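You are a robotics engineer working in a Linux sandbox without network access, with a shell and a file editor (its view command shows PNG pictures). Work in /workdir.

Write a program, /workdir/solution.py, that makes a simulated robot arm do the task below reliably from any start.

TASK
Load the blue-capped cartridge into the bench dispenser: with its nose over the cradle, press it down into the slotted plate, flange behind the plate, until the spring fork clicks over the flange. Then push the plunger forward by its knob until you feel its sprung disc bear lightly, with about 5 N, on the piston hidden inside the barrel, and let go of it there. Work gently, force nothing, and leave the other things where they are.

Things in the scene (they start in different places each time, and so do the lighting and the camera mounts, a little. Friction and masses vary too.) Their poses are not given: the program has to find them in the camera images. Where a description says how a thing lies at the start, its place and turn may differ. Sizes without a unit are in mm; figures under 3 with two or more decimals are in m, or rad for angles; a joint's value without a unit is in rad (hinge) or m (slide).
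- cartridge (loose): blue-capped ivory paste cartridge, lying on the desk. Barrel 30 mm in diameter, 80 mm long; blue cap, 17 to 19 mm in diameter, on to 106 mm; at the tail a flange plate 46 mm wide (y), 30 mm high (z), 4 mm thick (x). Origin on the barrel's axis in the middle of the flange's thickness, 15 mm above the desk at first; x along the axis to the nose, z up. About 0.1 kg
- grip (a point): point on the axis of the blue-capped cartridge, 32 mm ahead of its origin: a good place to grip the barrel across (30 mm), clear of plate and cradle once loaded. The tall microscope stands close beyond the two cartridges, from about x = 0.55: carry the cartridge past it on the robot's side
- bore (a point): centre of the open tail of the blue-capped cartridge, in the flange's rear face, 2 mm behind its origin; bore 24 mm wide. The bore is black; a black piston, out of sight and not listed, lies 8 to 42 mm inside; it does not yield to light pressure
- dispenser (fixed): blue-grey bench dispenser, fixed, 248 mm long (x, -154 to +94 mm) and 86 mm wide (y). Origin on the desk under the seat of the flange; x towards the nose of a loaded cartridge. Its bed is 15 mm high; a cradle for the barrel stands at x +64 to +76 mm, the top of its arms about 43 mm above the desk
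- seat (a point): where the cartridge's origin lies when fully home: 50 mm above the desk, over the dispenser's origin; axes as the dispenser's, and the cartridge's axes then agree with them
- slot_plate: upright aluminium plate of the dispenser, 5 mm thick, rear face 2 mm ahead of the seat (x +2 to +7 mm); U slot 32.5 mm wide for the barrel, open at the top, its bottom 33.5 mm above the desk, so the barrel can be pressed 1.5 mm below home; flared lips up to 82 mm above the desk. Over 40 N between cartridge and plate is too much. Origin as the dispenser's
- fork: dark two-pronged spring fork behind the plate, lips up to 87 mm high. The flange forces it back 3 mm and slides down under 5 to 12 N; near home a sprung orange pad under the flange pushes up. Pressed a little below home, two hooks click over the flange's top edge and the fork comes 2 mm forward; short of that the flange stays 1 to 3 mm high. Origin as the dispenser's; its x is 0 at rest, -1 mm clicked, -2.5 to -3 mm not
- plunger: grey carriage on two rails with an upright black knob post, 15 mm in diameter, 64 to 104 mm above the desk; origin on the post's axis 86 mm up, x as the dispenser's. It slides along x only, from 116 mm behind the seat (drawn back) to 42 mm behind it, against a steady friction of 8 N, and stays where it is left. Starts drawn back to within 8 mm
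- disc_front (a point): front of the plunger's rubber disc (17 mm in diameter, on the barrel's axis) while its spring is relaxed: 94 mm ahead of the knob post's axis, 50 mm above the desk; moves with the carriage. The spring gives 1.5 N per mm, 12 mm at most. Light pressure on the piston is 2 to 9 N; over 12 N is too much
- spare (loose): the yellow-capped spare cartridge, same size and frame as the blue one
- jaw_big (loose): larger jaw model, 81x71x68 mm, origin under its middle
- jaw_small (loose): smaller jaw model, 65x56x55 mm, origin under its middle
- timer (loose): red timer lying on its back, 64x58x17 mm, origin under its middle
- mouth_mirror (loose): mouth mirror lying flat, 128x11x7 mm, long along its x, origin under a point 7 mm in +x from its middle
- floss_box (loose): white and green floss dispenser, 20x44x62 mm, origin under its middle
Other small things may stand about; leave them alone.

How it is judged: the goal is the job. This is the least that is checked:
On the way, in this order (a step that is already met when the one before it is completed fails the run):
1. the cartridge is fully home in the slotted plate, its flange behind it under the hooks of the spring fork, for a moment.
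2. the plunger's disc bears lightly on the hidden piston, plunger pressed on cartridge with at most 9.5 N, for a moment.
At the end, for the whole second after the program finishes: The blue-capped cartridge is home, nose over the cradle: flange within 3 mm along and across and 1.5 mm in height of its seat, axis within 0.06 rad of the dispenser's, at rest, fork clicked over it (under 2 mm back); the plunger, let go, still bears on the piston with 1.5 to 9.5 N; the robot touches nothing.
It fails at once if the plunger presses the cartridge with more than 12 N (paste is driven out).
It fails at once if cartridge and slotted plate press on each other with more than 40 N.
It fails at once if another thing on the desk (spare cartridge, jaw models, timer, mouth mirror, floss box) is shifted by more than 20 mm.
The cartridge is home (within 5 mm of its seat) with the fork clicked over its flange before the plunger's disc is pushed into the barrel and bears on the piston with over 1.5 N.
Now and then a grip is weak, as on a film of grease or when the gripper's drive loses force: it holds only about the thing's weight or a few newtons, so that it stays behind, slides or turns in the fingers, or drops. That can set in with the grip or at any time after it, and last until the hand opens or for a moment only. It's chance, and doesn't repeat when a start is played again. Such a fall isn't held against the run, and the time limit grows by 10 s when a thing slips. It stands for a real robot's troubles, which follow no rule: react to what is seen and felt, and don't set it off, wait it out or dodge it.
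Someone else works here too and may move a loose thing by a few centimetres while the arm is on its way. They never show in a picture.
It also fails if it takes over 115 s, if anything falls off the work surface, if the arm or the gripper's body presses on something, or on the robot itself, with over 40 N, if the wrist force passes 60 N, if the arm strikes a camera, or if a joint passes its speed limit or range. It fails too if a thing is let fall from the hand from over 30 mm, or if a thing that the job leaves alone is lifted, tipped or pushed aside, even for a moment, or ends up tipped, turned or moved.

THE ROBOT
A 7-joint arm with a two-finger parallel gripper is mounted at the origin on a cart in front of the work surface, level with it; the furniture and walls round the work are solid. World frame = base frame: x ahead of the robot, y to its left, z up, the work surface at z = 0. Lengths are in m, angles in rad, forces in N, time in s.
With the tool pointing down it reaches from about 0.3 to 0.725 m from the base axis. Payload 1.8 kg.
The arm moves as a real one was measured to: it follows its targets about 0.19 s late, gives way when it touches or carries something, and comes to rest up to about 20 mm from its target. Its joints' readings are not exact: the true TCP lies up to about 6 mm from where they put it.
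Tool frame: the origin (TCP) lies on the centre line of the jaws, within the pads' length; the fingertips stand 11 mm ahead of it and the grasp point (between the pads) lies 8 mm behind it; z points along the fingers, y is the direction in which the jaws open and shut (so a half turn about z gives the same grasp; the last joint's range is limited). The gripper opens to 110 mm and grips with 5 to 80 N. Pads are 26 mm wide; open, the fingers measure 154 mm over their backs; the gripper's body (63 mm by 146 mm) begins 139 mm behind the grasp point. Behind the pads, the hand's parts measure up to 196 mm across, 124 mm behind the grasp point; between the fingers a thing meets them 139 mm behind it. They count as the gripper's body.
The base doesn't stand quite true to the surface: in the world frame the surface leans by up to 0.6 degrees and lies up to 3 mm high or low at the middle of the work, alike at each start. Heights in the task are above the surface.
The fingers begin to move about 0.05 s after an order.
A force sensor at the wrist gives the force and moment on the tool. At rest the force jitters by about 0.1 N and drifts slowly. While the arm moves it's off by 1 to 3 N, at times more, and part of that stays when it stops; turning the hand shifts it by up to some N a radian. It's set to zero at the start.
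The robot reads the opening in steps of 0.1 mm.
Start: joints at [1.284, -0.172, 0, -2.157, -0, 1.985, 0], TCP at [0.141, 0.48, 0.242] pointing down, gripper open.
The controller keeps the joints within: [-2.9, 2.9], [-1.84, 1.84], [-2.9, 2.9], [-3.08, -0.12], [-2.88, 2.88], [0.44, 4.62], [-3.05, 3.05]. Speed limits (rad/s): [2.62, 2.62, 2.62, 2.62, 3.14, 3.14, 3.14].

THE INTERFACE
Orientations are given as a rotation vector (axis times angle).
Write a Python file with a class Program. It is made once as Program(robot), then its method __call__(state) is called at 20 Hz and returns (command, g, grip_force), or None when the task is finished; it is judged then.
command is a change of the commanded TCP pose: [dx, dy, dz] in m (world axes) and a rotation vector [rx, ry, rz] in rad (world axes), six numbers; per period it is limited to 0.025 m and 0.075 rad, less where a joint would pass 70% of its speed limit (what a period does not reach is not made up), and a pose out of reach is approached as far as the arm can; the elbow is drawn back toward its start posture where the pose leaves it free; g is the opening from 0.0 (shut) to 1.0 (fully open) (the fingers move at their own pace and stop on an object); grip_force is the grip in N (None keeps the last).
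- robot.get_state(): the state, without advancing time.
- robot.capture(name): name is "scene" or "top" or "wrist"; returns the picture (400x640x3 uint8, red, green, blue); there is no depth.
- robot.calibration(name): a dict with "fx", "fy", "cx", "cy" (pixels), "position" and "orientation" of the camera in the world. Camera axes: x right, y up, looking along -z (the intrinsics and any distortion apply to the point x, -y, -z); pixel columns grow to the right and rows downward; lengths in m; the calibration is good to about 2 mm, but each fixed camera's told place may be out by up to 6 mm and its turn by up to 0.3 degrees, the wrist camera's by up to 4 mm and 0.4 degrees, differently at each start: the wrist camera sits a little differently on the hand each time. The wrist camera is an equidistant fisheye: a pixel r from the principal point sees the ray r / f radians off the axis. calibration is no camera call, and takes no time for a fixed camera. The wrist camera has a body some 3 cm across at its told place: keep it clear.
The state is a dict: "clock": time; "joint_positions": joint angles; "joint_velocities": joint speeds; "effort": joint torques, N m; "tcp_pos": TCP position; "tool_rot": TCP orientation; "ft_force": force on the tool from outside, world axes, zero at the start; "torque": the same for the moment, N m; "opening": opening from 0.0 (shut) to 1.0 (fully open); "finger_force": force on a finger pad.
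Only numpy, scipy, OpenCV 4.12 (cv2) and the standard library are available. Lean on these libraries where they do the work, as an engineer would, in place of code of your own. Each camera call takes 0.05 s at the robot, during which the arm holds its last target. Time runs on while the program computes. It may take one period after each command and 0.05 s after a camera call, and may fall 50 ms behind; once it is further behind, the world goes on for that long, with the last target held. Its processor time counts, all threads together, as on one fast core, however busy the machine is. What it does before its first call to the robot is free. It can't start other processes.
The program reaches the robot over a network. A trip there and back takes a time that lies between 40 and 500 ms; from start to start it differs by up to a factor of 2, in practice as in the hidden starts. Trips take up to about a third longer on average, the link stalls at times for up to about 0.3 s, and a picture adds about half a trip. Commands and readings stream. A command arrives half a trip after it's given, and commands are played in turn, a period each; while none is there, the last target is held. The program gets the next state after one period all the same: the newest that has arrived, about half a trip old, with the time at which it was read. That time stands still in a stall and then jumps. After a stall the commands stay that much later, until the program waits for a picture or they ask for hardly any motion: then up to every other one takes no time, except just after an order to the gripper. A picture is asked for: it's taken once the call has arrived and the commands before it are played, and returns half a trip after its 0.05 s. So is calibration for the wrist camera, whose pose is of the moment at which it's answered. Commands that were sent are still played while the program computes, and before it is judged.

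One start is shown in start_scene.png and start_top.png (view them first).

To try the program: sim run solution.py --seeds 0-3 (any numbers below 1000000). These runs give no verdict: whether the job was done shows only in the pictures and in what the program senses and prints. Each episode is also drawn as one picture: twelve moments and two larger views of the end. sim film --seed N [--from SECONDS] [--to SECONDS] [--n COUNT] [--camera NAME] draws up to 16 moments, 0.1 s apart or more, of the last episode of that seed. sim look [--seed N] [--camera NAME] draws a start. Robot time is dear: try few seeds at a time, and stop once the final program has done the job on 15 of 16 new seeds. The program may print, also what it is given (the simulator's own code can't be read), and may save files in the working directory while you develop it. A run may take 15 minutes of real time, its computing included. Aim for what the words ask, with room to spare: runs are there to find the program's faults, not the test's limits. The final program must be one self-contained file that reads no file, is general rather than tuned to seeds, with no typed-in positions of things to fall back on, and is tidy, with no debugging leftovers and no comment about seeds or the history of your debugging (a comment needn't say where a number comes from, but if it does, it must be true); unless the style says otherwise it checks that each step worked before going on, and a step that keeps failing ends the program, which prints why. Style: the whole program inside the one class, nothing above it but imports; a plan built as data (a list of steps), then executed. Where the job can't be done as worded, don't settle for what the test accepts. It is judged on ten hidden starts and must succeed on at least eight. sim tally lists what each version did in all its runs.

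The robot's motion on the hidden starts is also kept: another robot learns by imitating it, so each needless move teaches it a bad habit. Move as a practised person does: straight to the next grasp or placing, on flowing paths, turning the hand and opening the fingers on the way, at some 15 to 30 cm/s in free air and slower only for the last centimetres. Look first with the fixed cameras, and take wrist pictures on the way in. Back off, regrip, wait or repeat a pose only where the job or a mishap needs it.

View /workdir/start_scene.png

View /workdir/start_top.png

```bash
cd /workdir; ls -la; sim --help; sim run --help; sim look --help; sim film --help; nproc; python3 -c "import scipy,cv2,numpy;print(scipy.__version__,cv2.__version__,numpy.__version__)"; pip list 2>/dev/null
```

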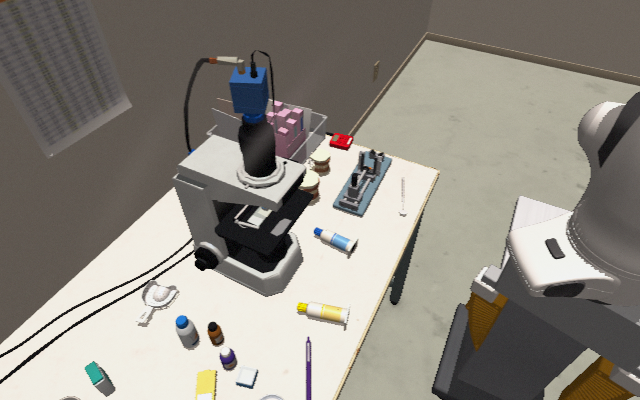

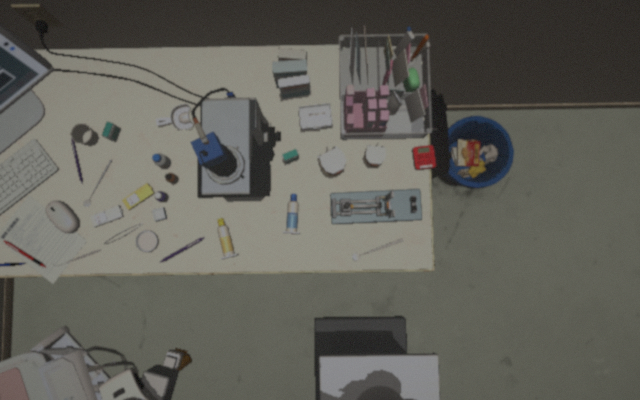

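```text
total 744
drwxr-xr-x  3 agent agent   4096 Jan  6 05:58 .
drwxr-xr-x 23 root  root    4096 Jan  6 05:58 ..
drwxr-xr-x  2 agent agent   4096 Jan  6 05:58 pics
-rw-r--r--  1 agent agent 382805 Jan  1  1970 start_scene.png
-rw-r--r--  1 agent agent 360467 Jan  1  1970 start_top.png
usage: sim [-h] {run,look,film,tally} ...

positional arguments:
  {run,look,film,tally}

options:
  -h, --help            show this help message and exit
usage: sim run [-h] [--seeds SEEDS] [--film] program

positional arguments:
  program

options:
  -h, --help     show this help message and exit
  --seeds SEEDS
  --film
usage: sim look [-h] [--seed SEED] [--camera CAMERA]

options:
  -h, --help       show this help message and exit
  --seed SEED
  --camera CAMERA
usage: sim film [-h] [--seed SEED] [--from START] [--to STOP] [--n N]
                [--camera CAMERA]

options:
  -h, --help       show this help message and exit
  --seed SEED
  --from START
  --to STOP
  --n N
  --camera CAMERA
4
1.16.1 4.12.0 2.3.5
```

```bash
cd /workdir; ls pics; for s in 0 1 2 3; do for c in top scene wrist; do sim look --seed $s --camera $c; done; done; ls pics; sim tally
```

```text
picture: /workdir/pics/look_1.png
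picture: /workdir/pics/look_2.png
picture: /workdir/pics/look_3.png
picture: /workdir/pics/look_4.png
picture: /workdir/pics/look_5.png
picture: /workdir/pics/look_6.png
picture: /workdir/pics/look_7.png
picture: /workdir/pics/look_8.png
picture: /workdir/pics/look_9.png
picture: /workdir/pics/look_10.png
picture: /workdir/pics/look_11.png
picture: /workdir/pics/look_12.png
look_1.png
look_10.png
look_11.png
look_12.png
look_2.png
look_3.png
look_4.png
look_5.png
look_6.png
look_7.png
look_8.png
look_9.png
no runs yet
```

```bash
cd /workdir; python3 -c "
import cv2,numpy as np
I=[cv2.imread(f'pics/look_{i}.png') for i in range(1,13)]
print(I[0].shape)
cv2.imwrite('m.png',np.vstack([np.hstack(I[3*k:3*k+3]) for k in range(4)]))"
mkdir -p d
cat > probe.py <<'E'
import numpy as np, cv2, pickle, time, os
class Program:
    def __init__(s, robot):
        s.r=robot
    def __call__(s, st):
        print(st)
        D={}
        for n in ['top','scene','wrist']:
            c=s.r.calibration(n); im=s.r.capture(n); print(n,c, s.r.get_state()['clock'])
            D[n]=(c,im)
        D['st']=st
        k=len(os.listdir('/workdir/d'))
        pickle.dump(D,open(f'/workdir/d/p{k}.pk','wb'))
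        return None
E
sim run probe.py --seeds 0; ls d
```

View /workdir/m.png

```text
(400, 640, 3)
seed 0: ran (2.85 s)
  peaks (forces smoothed over 0.04 s; joint_speed as a share of its limit): {'wrist_N': 0.11, 'joint_speed': 0.0}
  printed:
    {'clock': 0.0, 'joint_positions': array([ 1.28399771e+00, -1.69426547e-01, -7.88671923e-05, -2.16254302e+00,
            2.24183322e-09,  1.98478344e+00,  2.47488584e-06]), 'joint_velocities': array([-2.03592658e-03, -7.57716255e-04, -1.54580916e-03, -5.29558507e-06,
            7.45357117e-04,  3.26814739e-03,  4.03283844e-04]), 'effort': array([ 1.21257721e-01, -2.78190445e+01,  1.00407494e-02,  2.61699620e+01,
            7.63375948e-01,  2.94124088e+00,  3.15221015e-02]), 'tcp_pos': array([0.14071328, 0.47697576, 0.23822321]), 'tool_rot': array([ 2.51217662,  1.87808538, -0.01047956]), 'ft_force': array([0., 0., 0.]), 'torque': array([-0.00266473, -0.00172365, -0.00400818]), 'finger_force': 0.0, 'opening': 1.000398190045249}
    top {'fx': 515.32233840079, 'fy': 515.32233840079, 'cx': 314.78462122906126, 'cy': 200.99446164382042, 'position': array([0.44167752, 0.20073826, 1.38996859]), 'orientation': array([ 0.06562479, -0.07885227, -1.56652753])} 0.3
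    scene {'fx': 408.73098089917215, 'fy': 408.73098089917215, 'cx': 328.0659558666706, 'cy': 197.51184352222919, 'position': array([0.26700843, 0.7861304 , 0.76688369]), 'orientation': array([ 0.22515363, -1.05350375, -2.58147428])} 0.7333
    wrist {'fx': 309.70691628693146, 'fy': 309.70691628693146, 'cx': 321.32227297123796, 'cy': 198.73786268558248, 'position': array([0.18183115, 0.53601778, 0.44703407]), 'orientation': array([-0.21084756,  0.03052532, -0.2866391 ])} 1.4167
1 run
p0.pk
```

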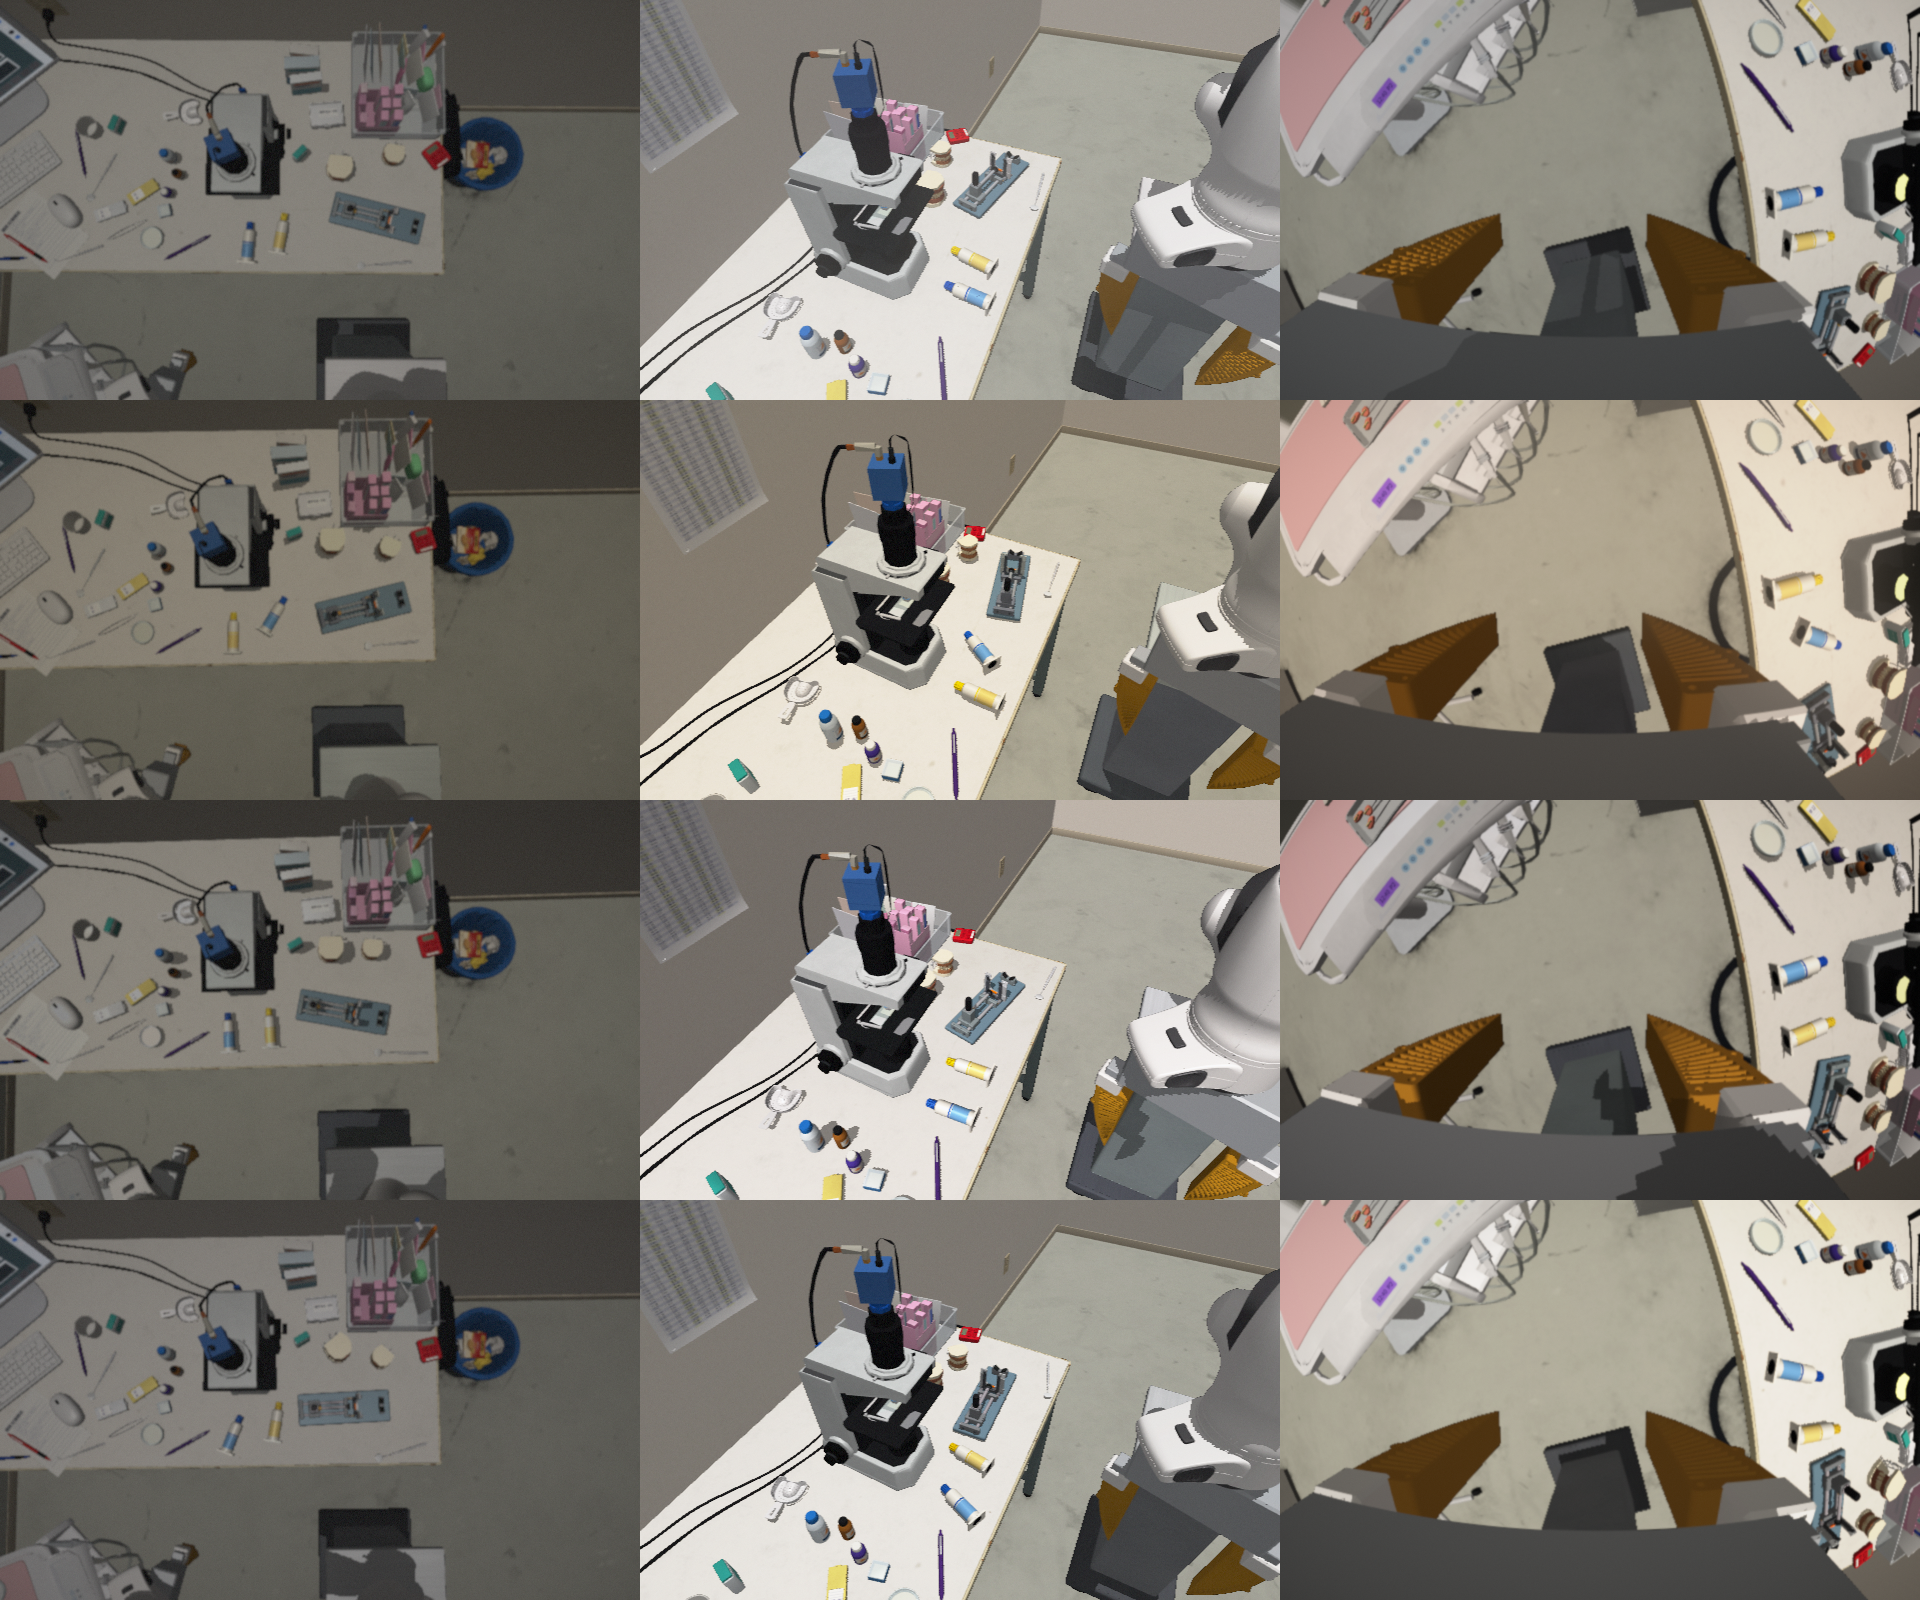

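```bash
cd /workdir; cat > u.py <<'E'
import numpy as np, cv2, pickle
from scipy.spatial.transform import Rotation as R
np.set_printoptions(precision=4,suppress=True,linewidth=160)
def proj(c,P,fish=False):
    q=(np.asarray(P)-c['position'])@R.from_rotvec(c['orientation']).as_matrix()*[1,-1,-1]
    if fish:
        r=np.hypot(q[...,0],q[...,1]); k=np.arctan2(r,q[...,2])/np.maximum(r,1e-9)
    else: k=1/q[...,2]
    return np.stack([c['cx']+c['fx']*q[...,0]*k,c['cy']+c['fy']*q[...,1]*k],-1)
def ray(c,uv,fish=False):
    uv=np.asarray(uv,float);x=(uv[...,0]-c['cx'])/c['fx'];y=(uv[...,1]-c['cy'])/c['fy']
    if fish:
        r=np.hypot(x,y);s=np.sinc(r/np.pi);d=np.stack([x*s,-y*s,-np.cos(r)],-1)
    else: d=np.stack([x,-y,-np.ones_like(x)],-1)
    return d@R.from_rotvec(c['orientation']).as_matrix().T
def back(c,uv,z,fish=False):
    d=ray(c,uv,fish);return c['position']+d*((z-c['position'][2])/d[...,2])[...,None]
def ortho(c,im,x0,x1,y0,y1,z,res,fish=False):
    X,Y=np.meshgrid(np.arange(x1,x0,-res),np.arange(y1,y0,-res),indexing='ij')
    uv=proj(c,np.stack([X,Y,X*0+z],-1),fish).astype(np.float32)
    return cv2.remap(im,uv[...,0],uv[...,1],cv2.INTER_CUBIC)
E
python3 -c "
from u import *
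D=pickle.load(open('d/p0.pk','rb'));st=D['st'];c=D['wrist'][0]
T=R.from_rotvec(st['tool_rot']);print(T.as_matrix())
print(T.inv().apply(c['position']-st['tcp_pos']));print((T.inv()*R.from_rotvec(c['orientation'])).as_matrix())
o=[ortho(*D[n],.28,.72,-.35,.45,.015,.0006,n=='wrist') for n in ['top','scene']]
cv2.imwrite('m.png',np.vstack(o)[...,::-1])
print(back(D['top'][0],[[248,242],[281,232],[377,216],[208,195],[275,195]],.015))
"
```

View /workdir/m.png

```text
[[ 0.283   0.9591 -0.0024]
 [ 0.9591 -0.283  -0.008 ]
 [-0.0083 -0.     -1.    ]]
[ 0.0665  0.0227 -0.2094]
[[-0.0008  0.9793  0.2026]
 [ 1.      0.0008  0.0001]
 [-0.      0.2026 -0.9793]]
[[0.4586 0.3665 0.015 ]
 [0.4853 0.2791 0.015 ]
 [0.5288 0.0228 0.015 ]
 [0.5837 0.4753 0.015 ]
 [0.5844 0.296  0.015 ]]
```

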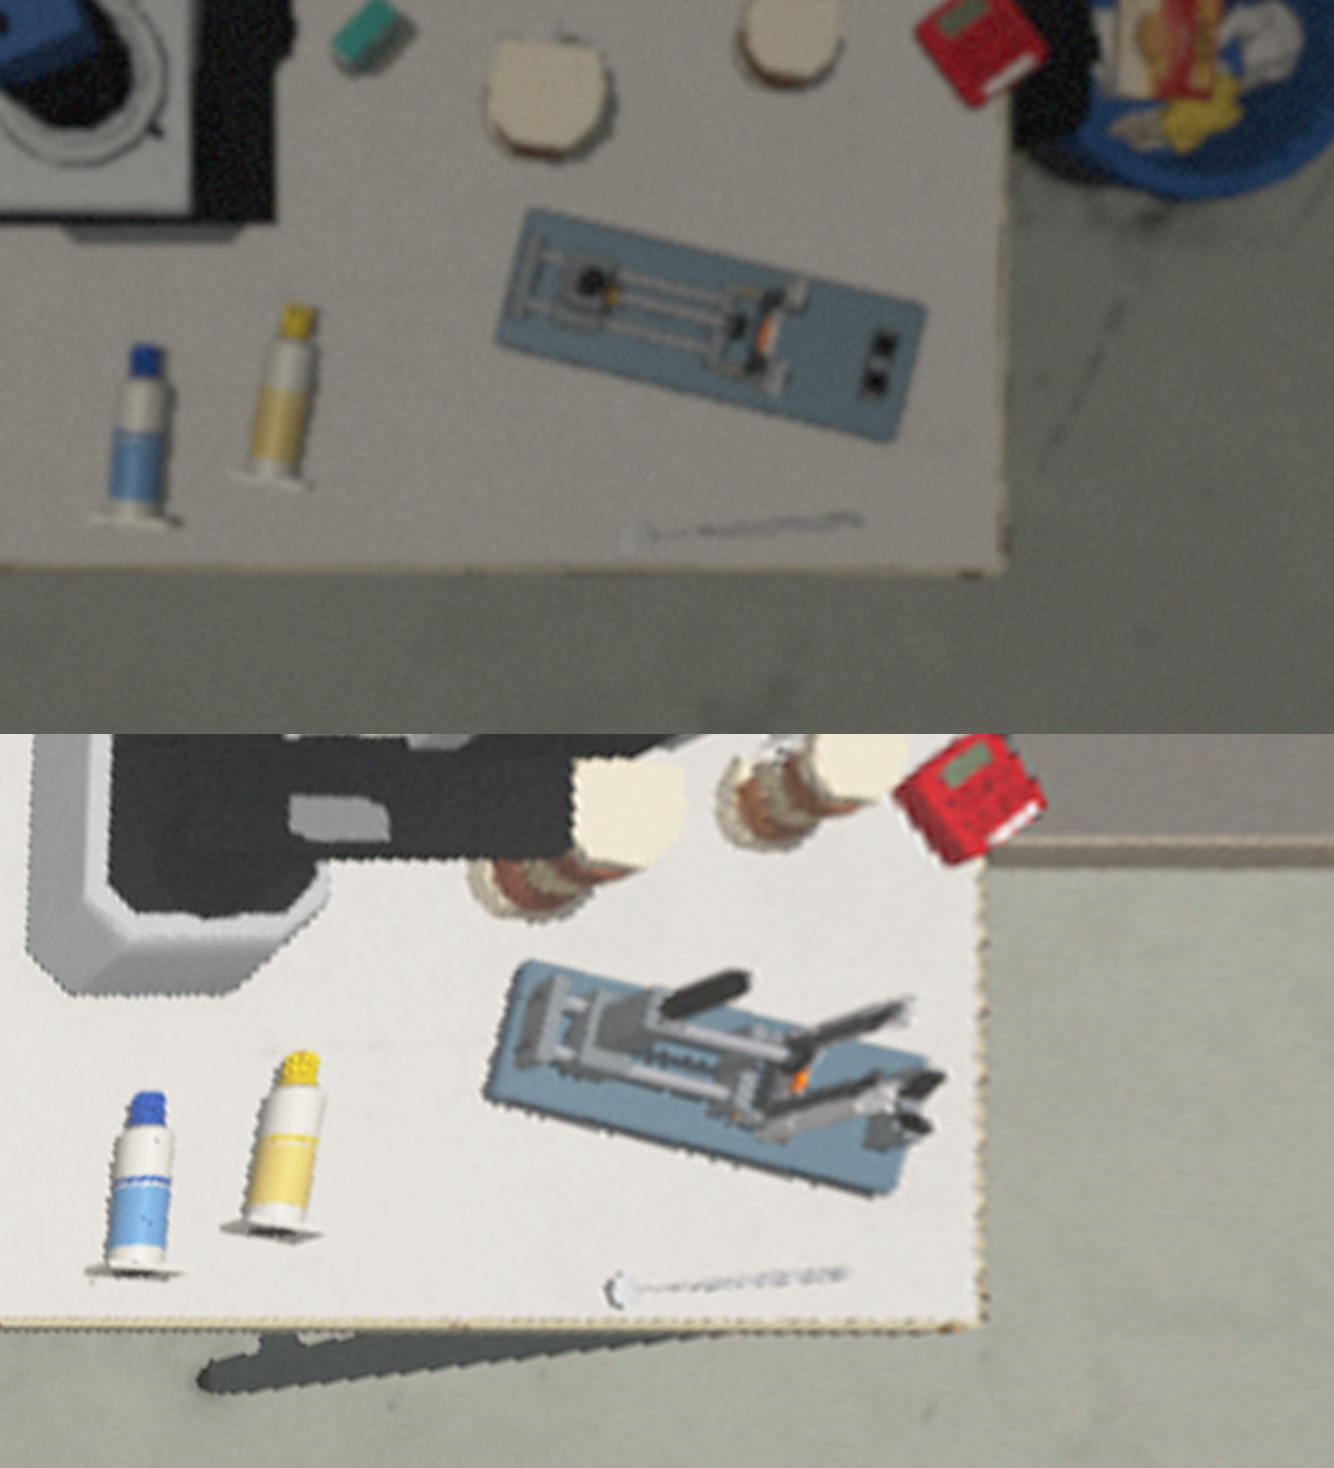

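```bash
cd /workdir; cat > ex1.py <<'E'
import numpy as np, cv2, pickle
from scipy.spatial.transform import Rotation as R
def down(yaw,pitch=0): return R.from_euler('z',yaw)*R.from_euler('y',pitch)*R.from_euler('x',np.pi)
class Program:
    def __init__(s, robot):
        s.r=robot; s.g=s.run(); s.log=[]; s.pics=[]; s.op=1.
    def __call__(s, st):
        s.st=st
        c=next(s.g,None)
        if c is None:
            pickle.dump((s.log,s.pics),open('/workdir/d/ex1.pk','wb')); return None
        s.log.append((st,s.p.copy(),s.R.as_rotvec()))
        return c,s.op,20
    def to(s,p,Rr):
        c=np.r_[p-s.p,(Rr*s.R.inv()).as_rotvec()]; s.p=np.array(p,float); s.R=Rr; return c
    def move(s,p,Rr,T,lin=False):
        p0,R0=s.p.copy(),s.R; dr=(Rr*R0.inv()).as_rotvec(); n=int(T*20)
        for i in range(1,n+1):
            u=i/n; u=u if lin else u*u*(3-2*u)
            yield s.to(p0+(np.array(p)-p0)*u,R.from_rotvec(dr*u)*R0)
    def wait(s,T):
        for i in range(int(T*20)): yield np.zeros(6)
    def pic(s):
        yield from s.wait(.8)
        im=s.r.capture('wrist'); c=s.r.calibration('wrist'); s.pics.append((c,im,s.r.get_state(),s.r.capture('scene')))
    def run(s):
        s.p=s.st['tcp_pos'].copy(); s.R=R.from_rotvec(s.st['tool_rot'])
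        yield from s.move([.45,.366,.12],down(np.pi),2.5); yield from s.pic()
        s.op=.55
        yield from s.move([.45,.366,.06],down(np.pi),.6); yield from s.pic()
        yield from s.move([.43,.3,.17],down(np.pi-.3),1)
        a=-np.pi/2-.245; ex=np.array([np.cos(a),np.sin(a),0]); ey=np.array([-ex[1],ex[0],0]); o=np.array([.525,.02,0])+.03*ex
        P=lambda x,y,z:o+x*ex+y*ey+[0,0,z]
        yield from s.move(P(.032,0,.17),down(a+np.pi),2); yield from s.pic()
        s.op=1
        yield from s.move(P(.032,0,.11),down(a+np.pi),.7); yield from s.pic()
        yield from s.move(P(.032,0,.04),down(a+np.pi),1); yield from s.pic()
        yield from s.move(P(.032,0,.13),down(a+np.pi),1)
        yield from s.move(P(.1,0,.13),down(a+np.pi),1); yield from s.pic()
        yield from s.move(P(-.1,0,.13),down(a+np.pi),1.5); yield from s.pic()
        yield from s.move(P(-.03,0,.13),down(a+np.pi),7,True); yield from s.pic()
        yield from s.move(P(-.03,.01,.13),down(a+np.pi),2,True); yield from s.wait(1)
        yield from s.move(P(-.03,-.01,.13),down(a+np.pi),4,True); yield from s.wait(1)
        yield from s.move(P(-.0,-.03,.13),down(np.pi-.245,-.75),3); yield from s.pic()
        s.op=0
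        yield from s.move(P(-.0,-.03,.14),down(np.pi-.245,-.6),1); yield from s.pic()
E
sim run ex1.py --seeds 0; python3 -c "
from u import *
L,P=pickle.load(open('d/ex1.pk','rb'))
I=[p[1] for p in P]; I+= [P[-1][3]]*(12-len(I))
cv2.imwrite('m.png',np.vstack([np.hstack(I[3*k:3*k+3]) for k in range(4)])[...,::-1])
for i,(st,p,r) in enumerate(L):
  if i%6==0: print(i,round(st['clock'],2),p,((st['tcp_pos']-p)*1e3).round(1),((R.from_rotvec(st['tool_rot'])*R.from_rotvec(r).inv()).as_rotvec()*1e3).round(),st['ft_force'].round(1))
"
```

View /workdir/m.png

```text
seed 0: ran (51.12 s, 0.12 s of it while the program computed)
  peaks (forces smoothed over 0.04 s; joint_speed as a share of its limit): {'wrist_N': 1.23, 'joint_speed': 0.47}
seed 0 drawn, picture: /workdir/pics/film_2_0.png
1 run
0 0.0 [0.1411 0.4768 0.2381] [-0.4  0.1  0.1] [-0. -0. -2.] [0. 0. 0.]
6 0.17 [0.1572 0.4711 0.2319] [-16.5   5.9   6.3] [ -0.  -0. -99.] [ 0.   0.1 -0. ]
12 0.47 [0.1926 0.4584 0.2184] [-50.2  17.5  19.1] [  -3.    0. -295.] [-0.5  0.1 -0.7]
18 0.78 [0.2408 0.4411 0.2   ] [-77.2  24.   30. ] [ -12.    8. -452.] [-2.7  0.6  0.6]
24 1.06 [0.2954 0.4215 0.1791] [-94.2  30.2  36.7] [ -13.   13. -567.] [-2.6  0.9 -0.1]
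30 1.38 [0.35   0.4019 0.1582] [-95.5  30.2  37.2] [ -12.   17. -581.] [-4.1  0.8 -1.3]
36 1.67 [0.3981 0.3846 0.1398] [-92.3  25.3  34. ] [ -12.   14. -557.] [-4.7 -1.9  0. ]
42 1.97 [0.4335 0.3719 0.1263] [-75.3  14.2  26.8] [ -18.    5. -446.] [-5.1 -3.8 -0.3]
48 2.27 [0.4496 0.3661 0.1201] [-46.2   3.3  15.7] [ -20.    8. -264.] [-6.2 -3.9  0.4]
54 2.58 [0.45  0.366 0.12 ] [-15.2  -8.3   3.7] [-24.  11. -84.] [-6.7 -6.   0.3]
60 2.88 [0.45  0.366 0.12 ] [-4.9 -9.6 -1. ] [-25.  13. -19.] [-6.6 -6.2 -0.2]
66 3.17 [0.45   0.366  0.1188] [-5.9 -6.4  0.5] [-21.  15. -12.] [-6.6 -6.  -0.4]
72 4.61 [0.45   0.366  0.0826] [-6.3 -5.6 36.5] [-17.  18. -13.] [-7.1 -5.8 -0. ]
78 4.91 [0.45  0.366 0.06 ] [-4.8 -4.3 53.3] [-16.  17. -12.] [-6.3 -6.1  1.1]
84 5.21 [0.45  0.366 0.06 ] [-2.5 -4.5 14.3] [-23.  15. -11.] [-6.7 -6.8 -1. ]
90 5.51 [0.45  0.366 0.06 ] [-2.6 -4.8 -3.2] [-27.  18. -11.] [-6.8 -6.3  0.6]
96 6.94 [0.4488 0.362  0.0667] [ -1.8   0.7 -10.1] [-21.  22.   7.] [-6.7 -5.7 -0.2]
102 7.24 [0.4415 0.3379 0.1068] [  5.5  24.7 -50.2] [-19.  23. 116.] [-6.6 -5.6 -0.2]
108 7.54 [0.4331 0.3103 0.1528] [ 19.6  49.1 -84.3] [ -8.  13. 210.] [-6.3 -4.4 -1.2]
114 7.84 [0.4301 0.2994 0.17  ] [ 17.6  39.  -53.6] [  4.  17. 141.] [-6.2 -4.6  0.5]
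120 8.13 [0.4365 0.2724 0.17  ] [ 2.  42.1 -9.3] [ 13.  15. 160.] [-7.2 -5.3  0.7]
126 8.43 [0.4498 0.2156 0.17  ] [-15.5  87.2  -1.6] [ 15.  16. 359.] [-7.6 -4.2  0.3]
132 8.73 [0.467  0.1427 0.17  ] [-23.4 122.6  -5.8] [ 11.  25. 521.] [-5.3 -2.3  0.6]
138 9.03 [0.4847 0.0675 0.17  ] [-24.6 130.8  -4.3] [ 13.  26. 580.] [-5.6 -2.9  2.5]
144 9.34 [0.4996 0.0038 0.17  ] [-23.8 115.1  -3.1] [ 17.  25. 524.] [-3.3 -0.4 -0.1]
150 9.64 [ 0.5087 -0.0347  0.17  ] [-21.1  80.6  -3.1] [ 21.  23. 374.] [-0.5 -2.   0.9]
156 9.94 [ 0.51   -0.0401  0.17  ] [-17.6  37.2  -2. ] [ 22.  17. 172.] [-1.7  0.9 -0.9]
162 10.22 [ 0.51   -0.0401  0.17  ] [-11.5   6.9  -0.4] [18. 13. 38.] [-1.4 -0.1  0.3]
168 10.54 [ 0.51   -0.0401  0.17  ] [-9.7  2.3 -1.6] [14. 15. 14.] [-0.3  0.3  0.1]
174 12.0 [ 0.51   -0.0401  0.1525] [-9.5  2.2 16.1] [ 9. 14. 13.] [-0.6  0.3 -0.2]
180 12.3 [ 0.51   -0.0401  0.1171] [-9.3  2.  50.6] [ 9. 15. 13.] [-1.1  0.6  0.1]
186 12.6 [ 0.51   -0.0401  0.11  ] [-5.1 -0.2 35.1] [-0. 14. 11.] [0.1 1.  0.8]
192 12.9 [ 0.51   -0.0401  0.11  ] [-6.4 -0.8  1.4] [-5. 23.  8.] [-0.6  0.2 -1.3]
198 13.19 [ 0.51   -0.0401  0.11  ] [-5.6 -1.1 -1.7] [-5. 23.  7.] [-0.2  0.3  0. ]
204 14.64 [ 0.51   -0.0401  0.0991] [-5.5 -1.1  9.2] [-5. 22.  7.] [-0.6 -0.1 -0.1]
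210 14.94 [ 0.51   -0.0401  0.0698] [-5.1 -1.  38.5] [-5. 21.  7.] [-0.6 -0.2  0.2]
216 15.24 [ 0.51   -0.0401  0.0443] [-4.9 -0.6 50.1] [-4. 16.  5.] [ 0.1  0.7 -0.1]
222 15.54 [ 0.51   -0.0401  0.04  ] [-6.  -0.3 22.9] [-5. 18.  1.] [-0.7 -0.4 -0.4]
228 15.84 [ 0.51   -0.0401  0.04  ] [-6.2 -0.4  1.6] [-6. 22. -1.] [-0.5  0.4 -0.7]
234 16.13 [ 0.51   -0.0401  0.04  ] [-5.7 -0.4 -0.1] [-5. 21. -1.] [-0.6  0.5 -0. ]
240 17.57 [ 0.51   -0.0401  0.0541] [ -5.6  -0.  -14.2] [-3. 21. -2.] [-0.5  0.5 -0.4]
246 17.88 [ 0.51   -0.0401  0.0917] [ -5.6   0.  -51.8] [-3. 21. -2.] [-0.4  0.5 -0.4]
252 18.17 [ 0.51   -0.0401  0.1245] [ -0.7   0.2 -72. ] [-2.  8. -2.] [-0.3 -0.  -1.6]
258 18.48 [ 0.509  -0.0442  0.13  ] [  3.3   5.4 -35.1] [ 4.  1. -2.] [ 0.   0.3 -0.4]
264 18.77 [ 0.5029 -0.0682  0.13  ] [ 8.7 30.2 -6.2] [ 7. -4. -2.] [-0.2  0.4  0.9]
270 19.06 [ 0.496  -0.0958  0.13  ] [13.7 51.  -4.4] [  7.  -2. -11.] [-0.2  0.3  0. ]
276 19.38 [ 0.4935 -0.1061  0.13  ] [12.1 33.1 -4.7] [  8.   0. -15.] [-0.7 -0.  -1. ]
282 19.67 [ 0.4935 -0.1061  0.13  ] [ 7.2  7.6 -4.9] [  8.   1. -17.] [-0.7  0.2 -0.4]
288 19.98 [ 0.4935 -0.1061  0.13  ] [ 5.9  2.4 -5.1] [  8.   1. -16.] [-0.3 -0.1 -0.1]
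294 21.43 [ 0.4948 -0.1007  0.13  ] [ 4.5 -3.1 -5.1] [  8.   1. -15.] [0.1 0.4 0. ]
300 21.73 [ 0.5039 -0.0642  0.13  ] [ -4.6 -39.6  -5.1] [  8.   1. -15.] [-0.   0.3 -0.1]
306 22.02 [ 0.5177 -0.0091  0.13  ] [-16.2 -83.6  -5.1] [8. 2. 3.] [-0.7 -0.2  0.1]
312 22.33 [0.5315 0.046  0.13  ] [-23.9 -95.6  -5.1] [ 7.  2. 12.] [0.6 0.6 0.3]
318 22.63 [0.5406 0.0825 0.13  ] [-23.3 -72.6  -1.2] [ 6. -7. 15.] [-1.6 -0.5  0.4]
324 22.93 [0.542  0.0879 0.13  ] [-12.8 -26.6  -0.6] [ 11. -10.  14.] [-1.2  2.1  0.2]
330 23.23 [0.542  0.0879 0.13  ] [-5.2  0.6 -2. ] [15. -7. 12.] [-0.6  1.3  0.5]
336 23.52 [0.542  0.0879 0.13  ] [-3.6  2.1 -2.4] [16. -6. 11.] [-0.5  0.5  0.1]
342 24.97 [0.5414 0.0855 0.13  ] [-2.9  3.8 -2.3] [15. -6. 10.] [-0.4  0.2  0. ]
348 25.26 [0.5406 0.0826 0.13  ] [-2.1  6.2 -2.3] [15. -6.  9.] [-0.5 -0.1 -0.2]
354 25.57 [0.5399 0.0797 0.13  ] [-1.1  6.4 -2.4] [14. -5.  4.] [-0.3 -0.1 -0.2]
360 25.87 [0.5392 0.0768 0.13  ] [-0.2  6.6 -2.5] [13. -5. -1.] [-0.5  0.3  0.2]
366 26.17 [0.5385 0.0738 0.13  ] [ 0.8  6.9 -2.6] [12. -4. -5.] [-0.4  0.1  0. ]
372 26.47 [0.5377 0.0709 0.13  ] [ 1.7  7.2 -2.6] [ 12.  -4. -10.] [-0.2 -0.1  0. ]
378 26.76 [0.537 0.068 0.13 ] [ 2.6  7.6 -2.7] [ 11.  -3. -14.] [-0.4 -0.4 -0.4]
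384 26.92 [0.5363 0.0651 0.13  ] [ 3.4  9.1 -2.7] [ 11.  -3. -16.] [-0.4  0.1 -0.2]
390 27.37 [0.5356 0.0622 0.13  ] [ 4.4  8.4 -2.8] [ 10.  -3. -16.] [ 0.1  0.2 -0.4]
396 27.67 [0.5348 0.0593 0.13  ] [ 5.2  9.6 -2.8] [ 10.  -2. -16.] [-0.6  0.4 -0.2]
402 27.97 [0.5341 0.0564 0.13  ] [ 6.   9.4 -3.1] [ 10.  -2. -16.] [-0.8 -0.  -0.2]
408 28.26 [0.5334 0.0535 0.13  ] [ 6.3  9.6 -3.7] [  9.  -0. -16.] [-0.8  0.5 -0.3]
414 28.42 [0.5326 0.0506 0.13  ] [ 6.8 11.1 -4. ] [  9.   0. -16.] [-0.5  0.4  0.4]
420 28.87 [0.5319 0.0476 0.13  ] [ 7.  10.  -4.9] [  8.   2. -15.] [-0.5  0.7  0.1]
426 29.17 [0.5312 0.0447 0.13  ] [ 7.3 10.8 -5.4] [  8.   3. -15.] [-0.1 -0.2 -0. ]
432 29.46 [0.5305 0.0418 0.13  ] [ 7.4 11.1 -5.5] [  7.   4. -15.] [-0.4  0.4 -0.2]
438 29.77 [0.5297 0.0389 0.13  ] [ 7.2 11.3 -5.4] [  7.   4. -14.] [-0.2  0.6 -0.2]
444 30.06 [0.529 0.036 0.13 ] [ 7.  11.8 -5.3] [  7.   5. -14.] [-0.2  0.2  0.2]
450 30.37 [0.5283 0.0331 0.13  ] [ 6.8 12.2 -5.3] [  6.   5. -13.] [ 0.   0.3 -0.1]
456 30.67 [0.5275 0.0302 0.13  ] [ 6.7 12.4 -5.3] [  6.   6. -13.] [-0.3  0.2  0.3]
462 30.97 [0.5268 0.0273 0.13  ] [ 6.6 12.3 -5.2] [  6.   6. -13.] [-0.5  0.2  0.1]
468 31.27 [0.5261 0.0244 0.13  ] [ 6.4 12.2 -5.2] [  6.   7. -13.] [ 0.2  0.3 -0.5]
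474 31.57 [0.5254 0.0215 0.13  ] [ 6.3 12.2 -5.1] [  6.   7. -13.] [-0.4  0.2  0.3]
480 31.87 [0.525 0.02  0.13 ] [ 5.9 10.7 -5.1] [  6.   8. -13.] [-0.1  0.3 -0.1]
486 32.17 [0.525 0.02  0.13 ] [ 5.   7.8 -5.1] [  6.   8. -13.] [-0.4  0.3  0.5]
492 32.47 [0.525 0.02  0.13 ] [ 4.3  5.1 -5. ] [  6.   8. -13.] [-0.5  0.3  0. ]
498 33.92 [0.5262 0.0197 0.13  ] [ 2.9  5.  -5. ] [  6.   8. -13.] [-0.4  0.3  0.2]
504 34.23 [0.5277 0.0193 0.13  ] [ 1.4  5.3 -5. ] [  6.   8. -13.] [-0.3 -0.  -0. ]
510 34.52 [0.5291 0.019  0.13  ] [-0.   5.2 -5. ] [  6.   8. -13.] [-0.1  0.   0.2]
516 34.83 [0.5306 0.0186 0.13  ] [-1.4  5.  -5. ] [  6.   8. -13.] [-0.2  0.2  0.3]
522 35.12 [0.532  0.0182 0.13  ] [-2.9  4.8 -5. ] [  6.   8. -13.] [ 0.   0.1 -0.1]
528 35.42 [0.5335 0.0179 0.13  ] [-4.3  4.7 -5. ] [  6.   8. -14.] [-0.2 -0.2 -0. ]
534 35.73 [0.5347 0.0176 0.13  ] [-5.5  4.5 -5. ] [  6.   8. -14.] [0.  0.2 0. ]
540 36.02 [0.5347 0.0176 0.13  ] [-5.1  4.1 -4.7] [  6.   8. -14.] [-0.5 -0.3  0.8]
546 36.32 [0.5347 0.0176 0.13  ] [-4.5  3.8 -4.2] [  6.   7. -14.] [-0.1  0.3  0.2]
552 36.62 [0.5347 0.0176 0.13  ] [-4.5  3.7 -4.2] [  6.   7. -14.] [-0.3  0.3  0.1]
558 36.92 [0.5335 0.0179 0.13  ] [-3.3  3.3 -4.2] [  6.   7. -14.] [-0.   0.4  0.3]
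564 37.23 [0.532  0.0182 0.13  ] [-1.8  2.9 -4.2] [  6.   7. -14.] [-0.1  0.2  0.1]
570 37.52 [0.5306 0.0186 0.13  ] [-0.3  2.5 -4.2] [  6.   7. -14.] [-0.1  0.2  0.3]
576 37.82 [0.5291 0.019  0.13  ] [ 1.1  2.2 -4.2] [  6.   7. -14.] [-0.1  0.1  0.2]
582 38.12 [0.5277 0.0193 0.13  ] [ 2.6  1.8 -4.2] [  6.   7. -14.] [-0.2 -0.   0.4]
588 38.42 [0.5262 0.0197 0.13  ] [ 4.   1.4 -4.2] [  6.   7. -14.] [-0.   0.4  0.4]
594 38.73 [0.5248 0.0201 0.13  ] [ 5.5  1.1 -4.2] [  6.   7. -14.] [0.1 0.3 0.2]
600 39.02 [0.5233 0.0204 0.13  ] [ 6.5  1.1 -4.5] [  6.   7. -13.] [0.1 0.4 0.1]
606 39.32 [0.5218 0.0208 0.13  ] [ 6.8  1.  -5.2] [  6.   9. -13.] [-0.4  0.3  0.1]
612 39.62 [0.5204 0.0212 0.13  ] [ 6.7  0.9 -5. ] [  6.  10. -12.] [0.1 0.8 0.2]
618 39.91 [0.5189 0.0215 0.13  ] [ 6.6  0.8 -4.9] [  6.  10. -11.] [-0.2  0.4  0.5]
624 40.23 [0.5175 0.0219 0.13  ] [ 6.2  0.7 -4.9] [  6.  11. -11.] [-0.4  0.3 -0.2]
630 40.52 [0.516  0.0222 0.13  ] [ 6.   0.6 -4.8] [  6.  12. -10.] [-0.2  0.5  0.2]
636 40.83 [0.5153 0.0224 0.13  ] [ 5.1  0.7 -4.8] [  6.  12. -10.] [-0.4  0.7 -0.1]
642 41.11 [0.5153 0.0224 0.13  ] [ 3.6  0.9 -4.7] [ 6. 13. -9.] [-0.4  0.4  0.1]
648 41.42 [0.5153 0.0224 0.13  ] [ 2.9  1.  -4.6] [ 6. 13. -9.] [-0.1  0.3 -0. ]
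654 41.73 [0.5153 0.0224 0.13  ] [ 2.9  1.  -4.6] [  6.  13. -10.] [-0.3  0.3 -0.2]
660 42.02 [0.5143 0.0215 0.13  ] [ 3.8  1.9 -4.6] [-21.  -3. -65.] [-0.1  0.3 -0.1]
666 42.33 [0.5121 0.0195 0.13  ] [ 6.1  3.9 -4.6] [ -81.  -38. -177.] [-0.1 -0.1  0.1]
672 42.61 [0.509  0.0167 0.13  ] [ 5.2  6.2 -5.4] [-139.  -77. -280.] [-0.5  0.6  0.2]
678 42.92 [0.5053 0.0133 0.13  ] [-0.7  5.4 -1.6] [-171.  -98. -346.] [-2.1 -0.2  0.2]
684 43.23 [0.5013 0.0097 0.13  ] [-2.1  5.4 -0.3] [-193. -109. -385.] [-2.8 -0.1  2. ]
690 43.52 [0.4974 0.0061 0.13  ] [-2.9  4.1 -0.8] [-203. -111. -392.] [-3.6 -0.5  1.9]
696 43.81 [0.4938 0.0029 0.13  ] [-3.   3.7 -0.9] [-199. -108. -380.] [-4.2 -1.5  2.6]
702 44.12 [0.491  0.0003 0.13  ] [-2.1 10.1 -0.8] [-151.  -87. -323.] [-4.7 -2.   3.1]
708 44.42 [ 0.4891 -0.0014  0.13  ] [-0.9 10.4 -2.1] [-129.  -73. -280.] [-5.8 -2.2  3.2]
714 44.71 [ 0.4886 -0.0018  0.13  ] [-2.6  8.9 -1.4] [ -76.  -41. -162.] [-5.3 -4.2  3.2]
720 45.02 [ 0.4886 -0.0018  0.13  ] [-2.6  7.1 -3.1] [-23.  -9. -53.] [-5.2 -4.5  3.9]
726 45.33 [ 0.4886 -0.0018  0.13  ] [-0.6  6.4 -3.8] [ -7.  -1. -21.] [-5.6 -4.6  3.7]
732 46.74 [ 0.4886 -0.0018  0.1306] [ 0.3  6.  -3.5] [ -3.   7. -19.] [-5.9 -5.1  3.8]
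738 47.04 [ 0.4886 -0.0018  0.1343] [ 0.3  6.  -7.2] [ 11.  60. -19.] [-5.7 -4.8  3.9]
744 47.34 [ 0.4886 -0.0018  0.1384] [  0.9   5.8 -11. ] [ 26. 118. -18.] [-5.9 -4.8  3.6]
750 47.64 [ 0.4886 -0.0018  0.14  ] [ 8.3  5.4 -8.5] [ 21.  87. -19.] [-5.4 -5.2  3.4]
756 47.94 [ 0.4886 -0.0018  0.14  ] [ 7.8  5.8 -1.3] [  8.  36. -19.] [-5.  -4.6  3.6]
762 48.23 [ 0.4886 -0.0018  0.14  ] [ 3.9  5.9 -0. ] [  5.  26. -18.] [-6.5 -5.1  3.4]
```

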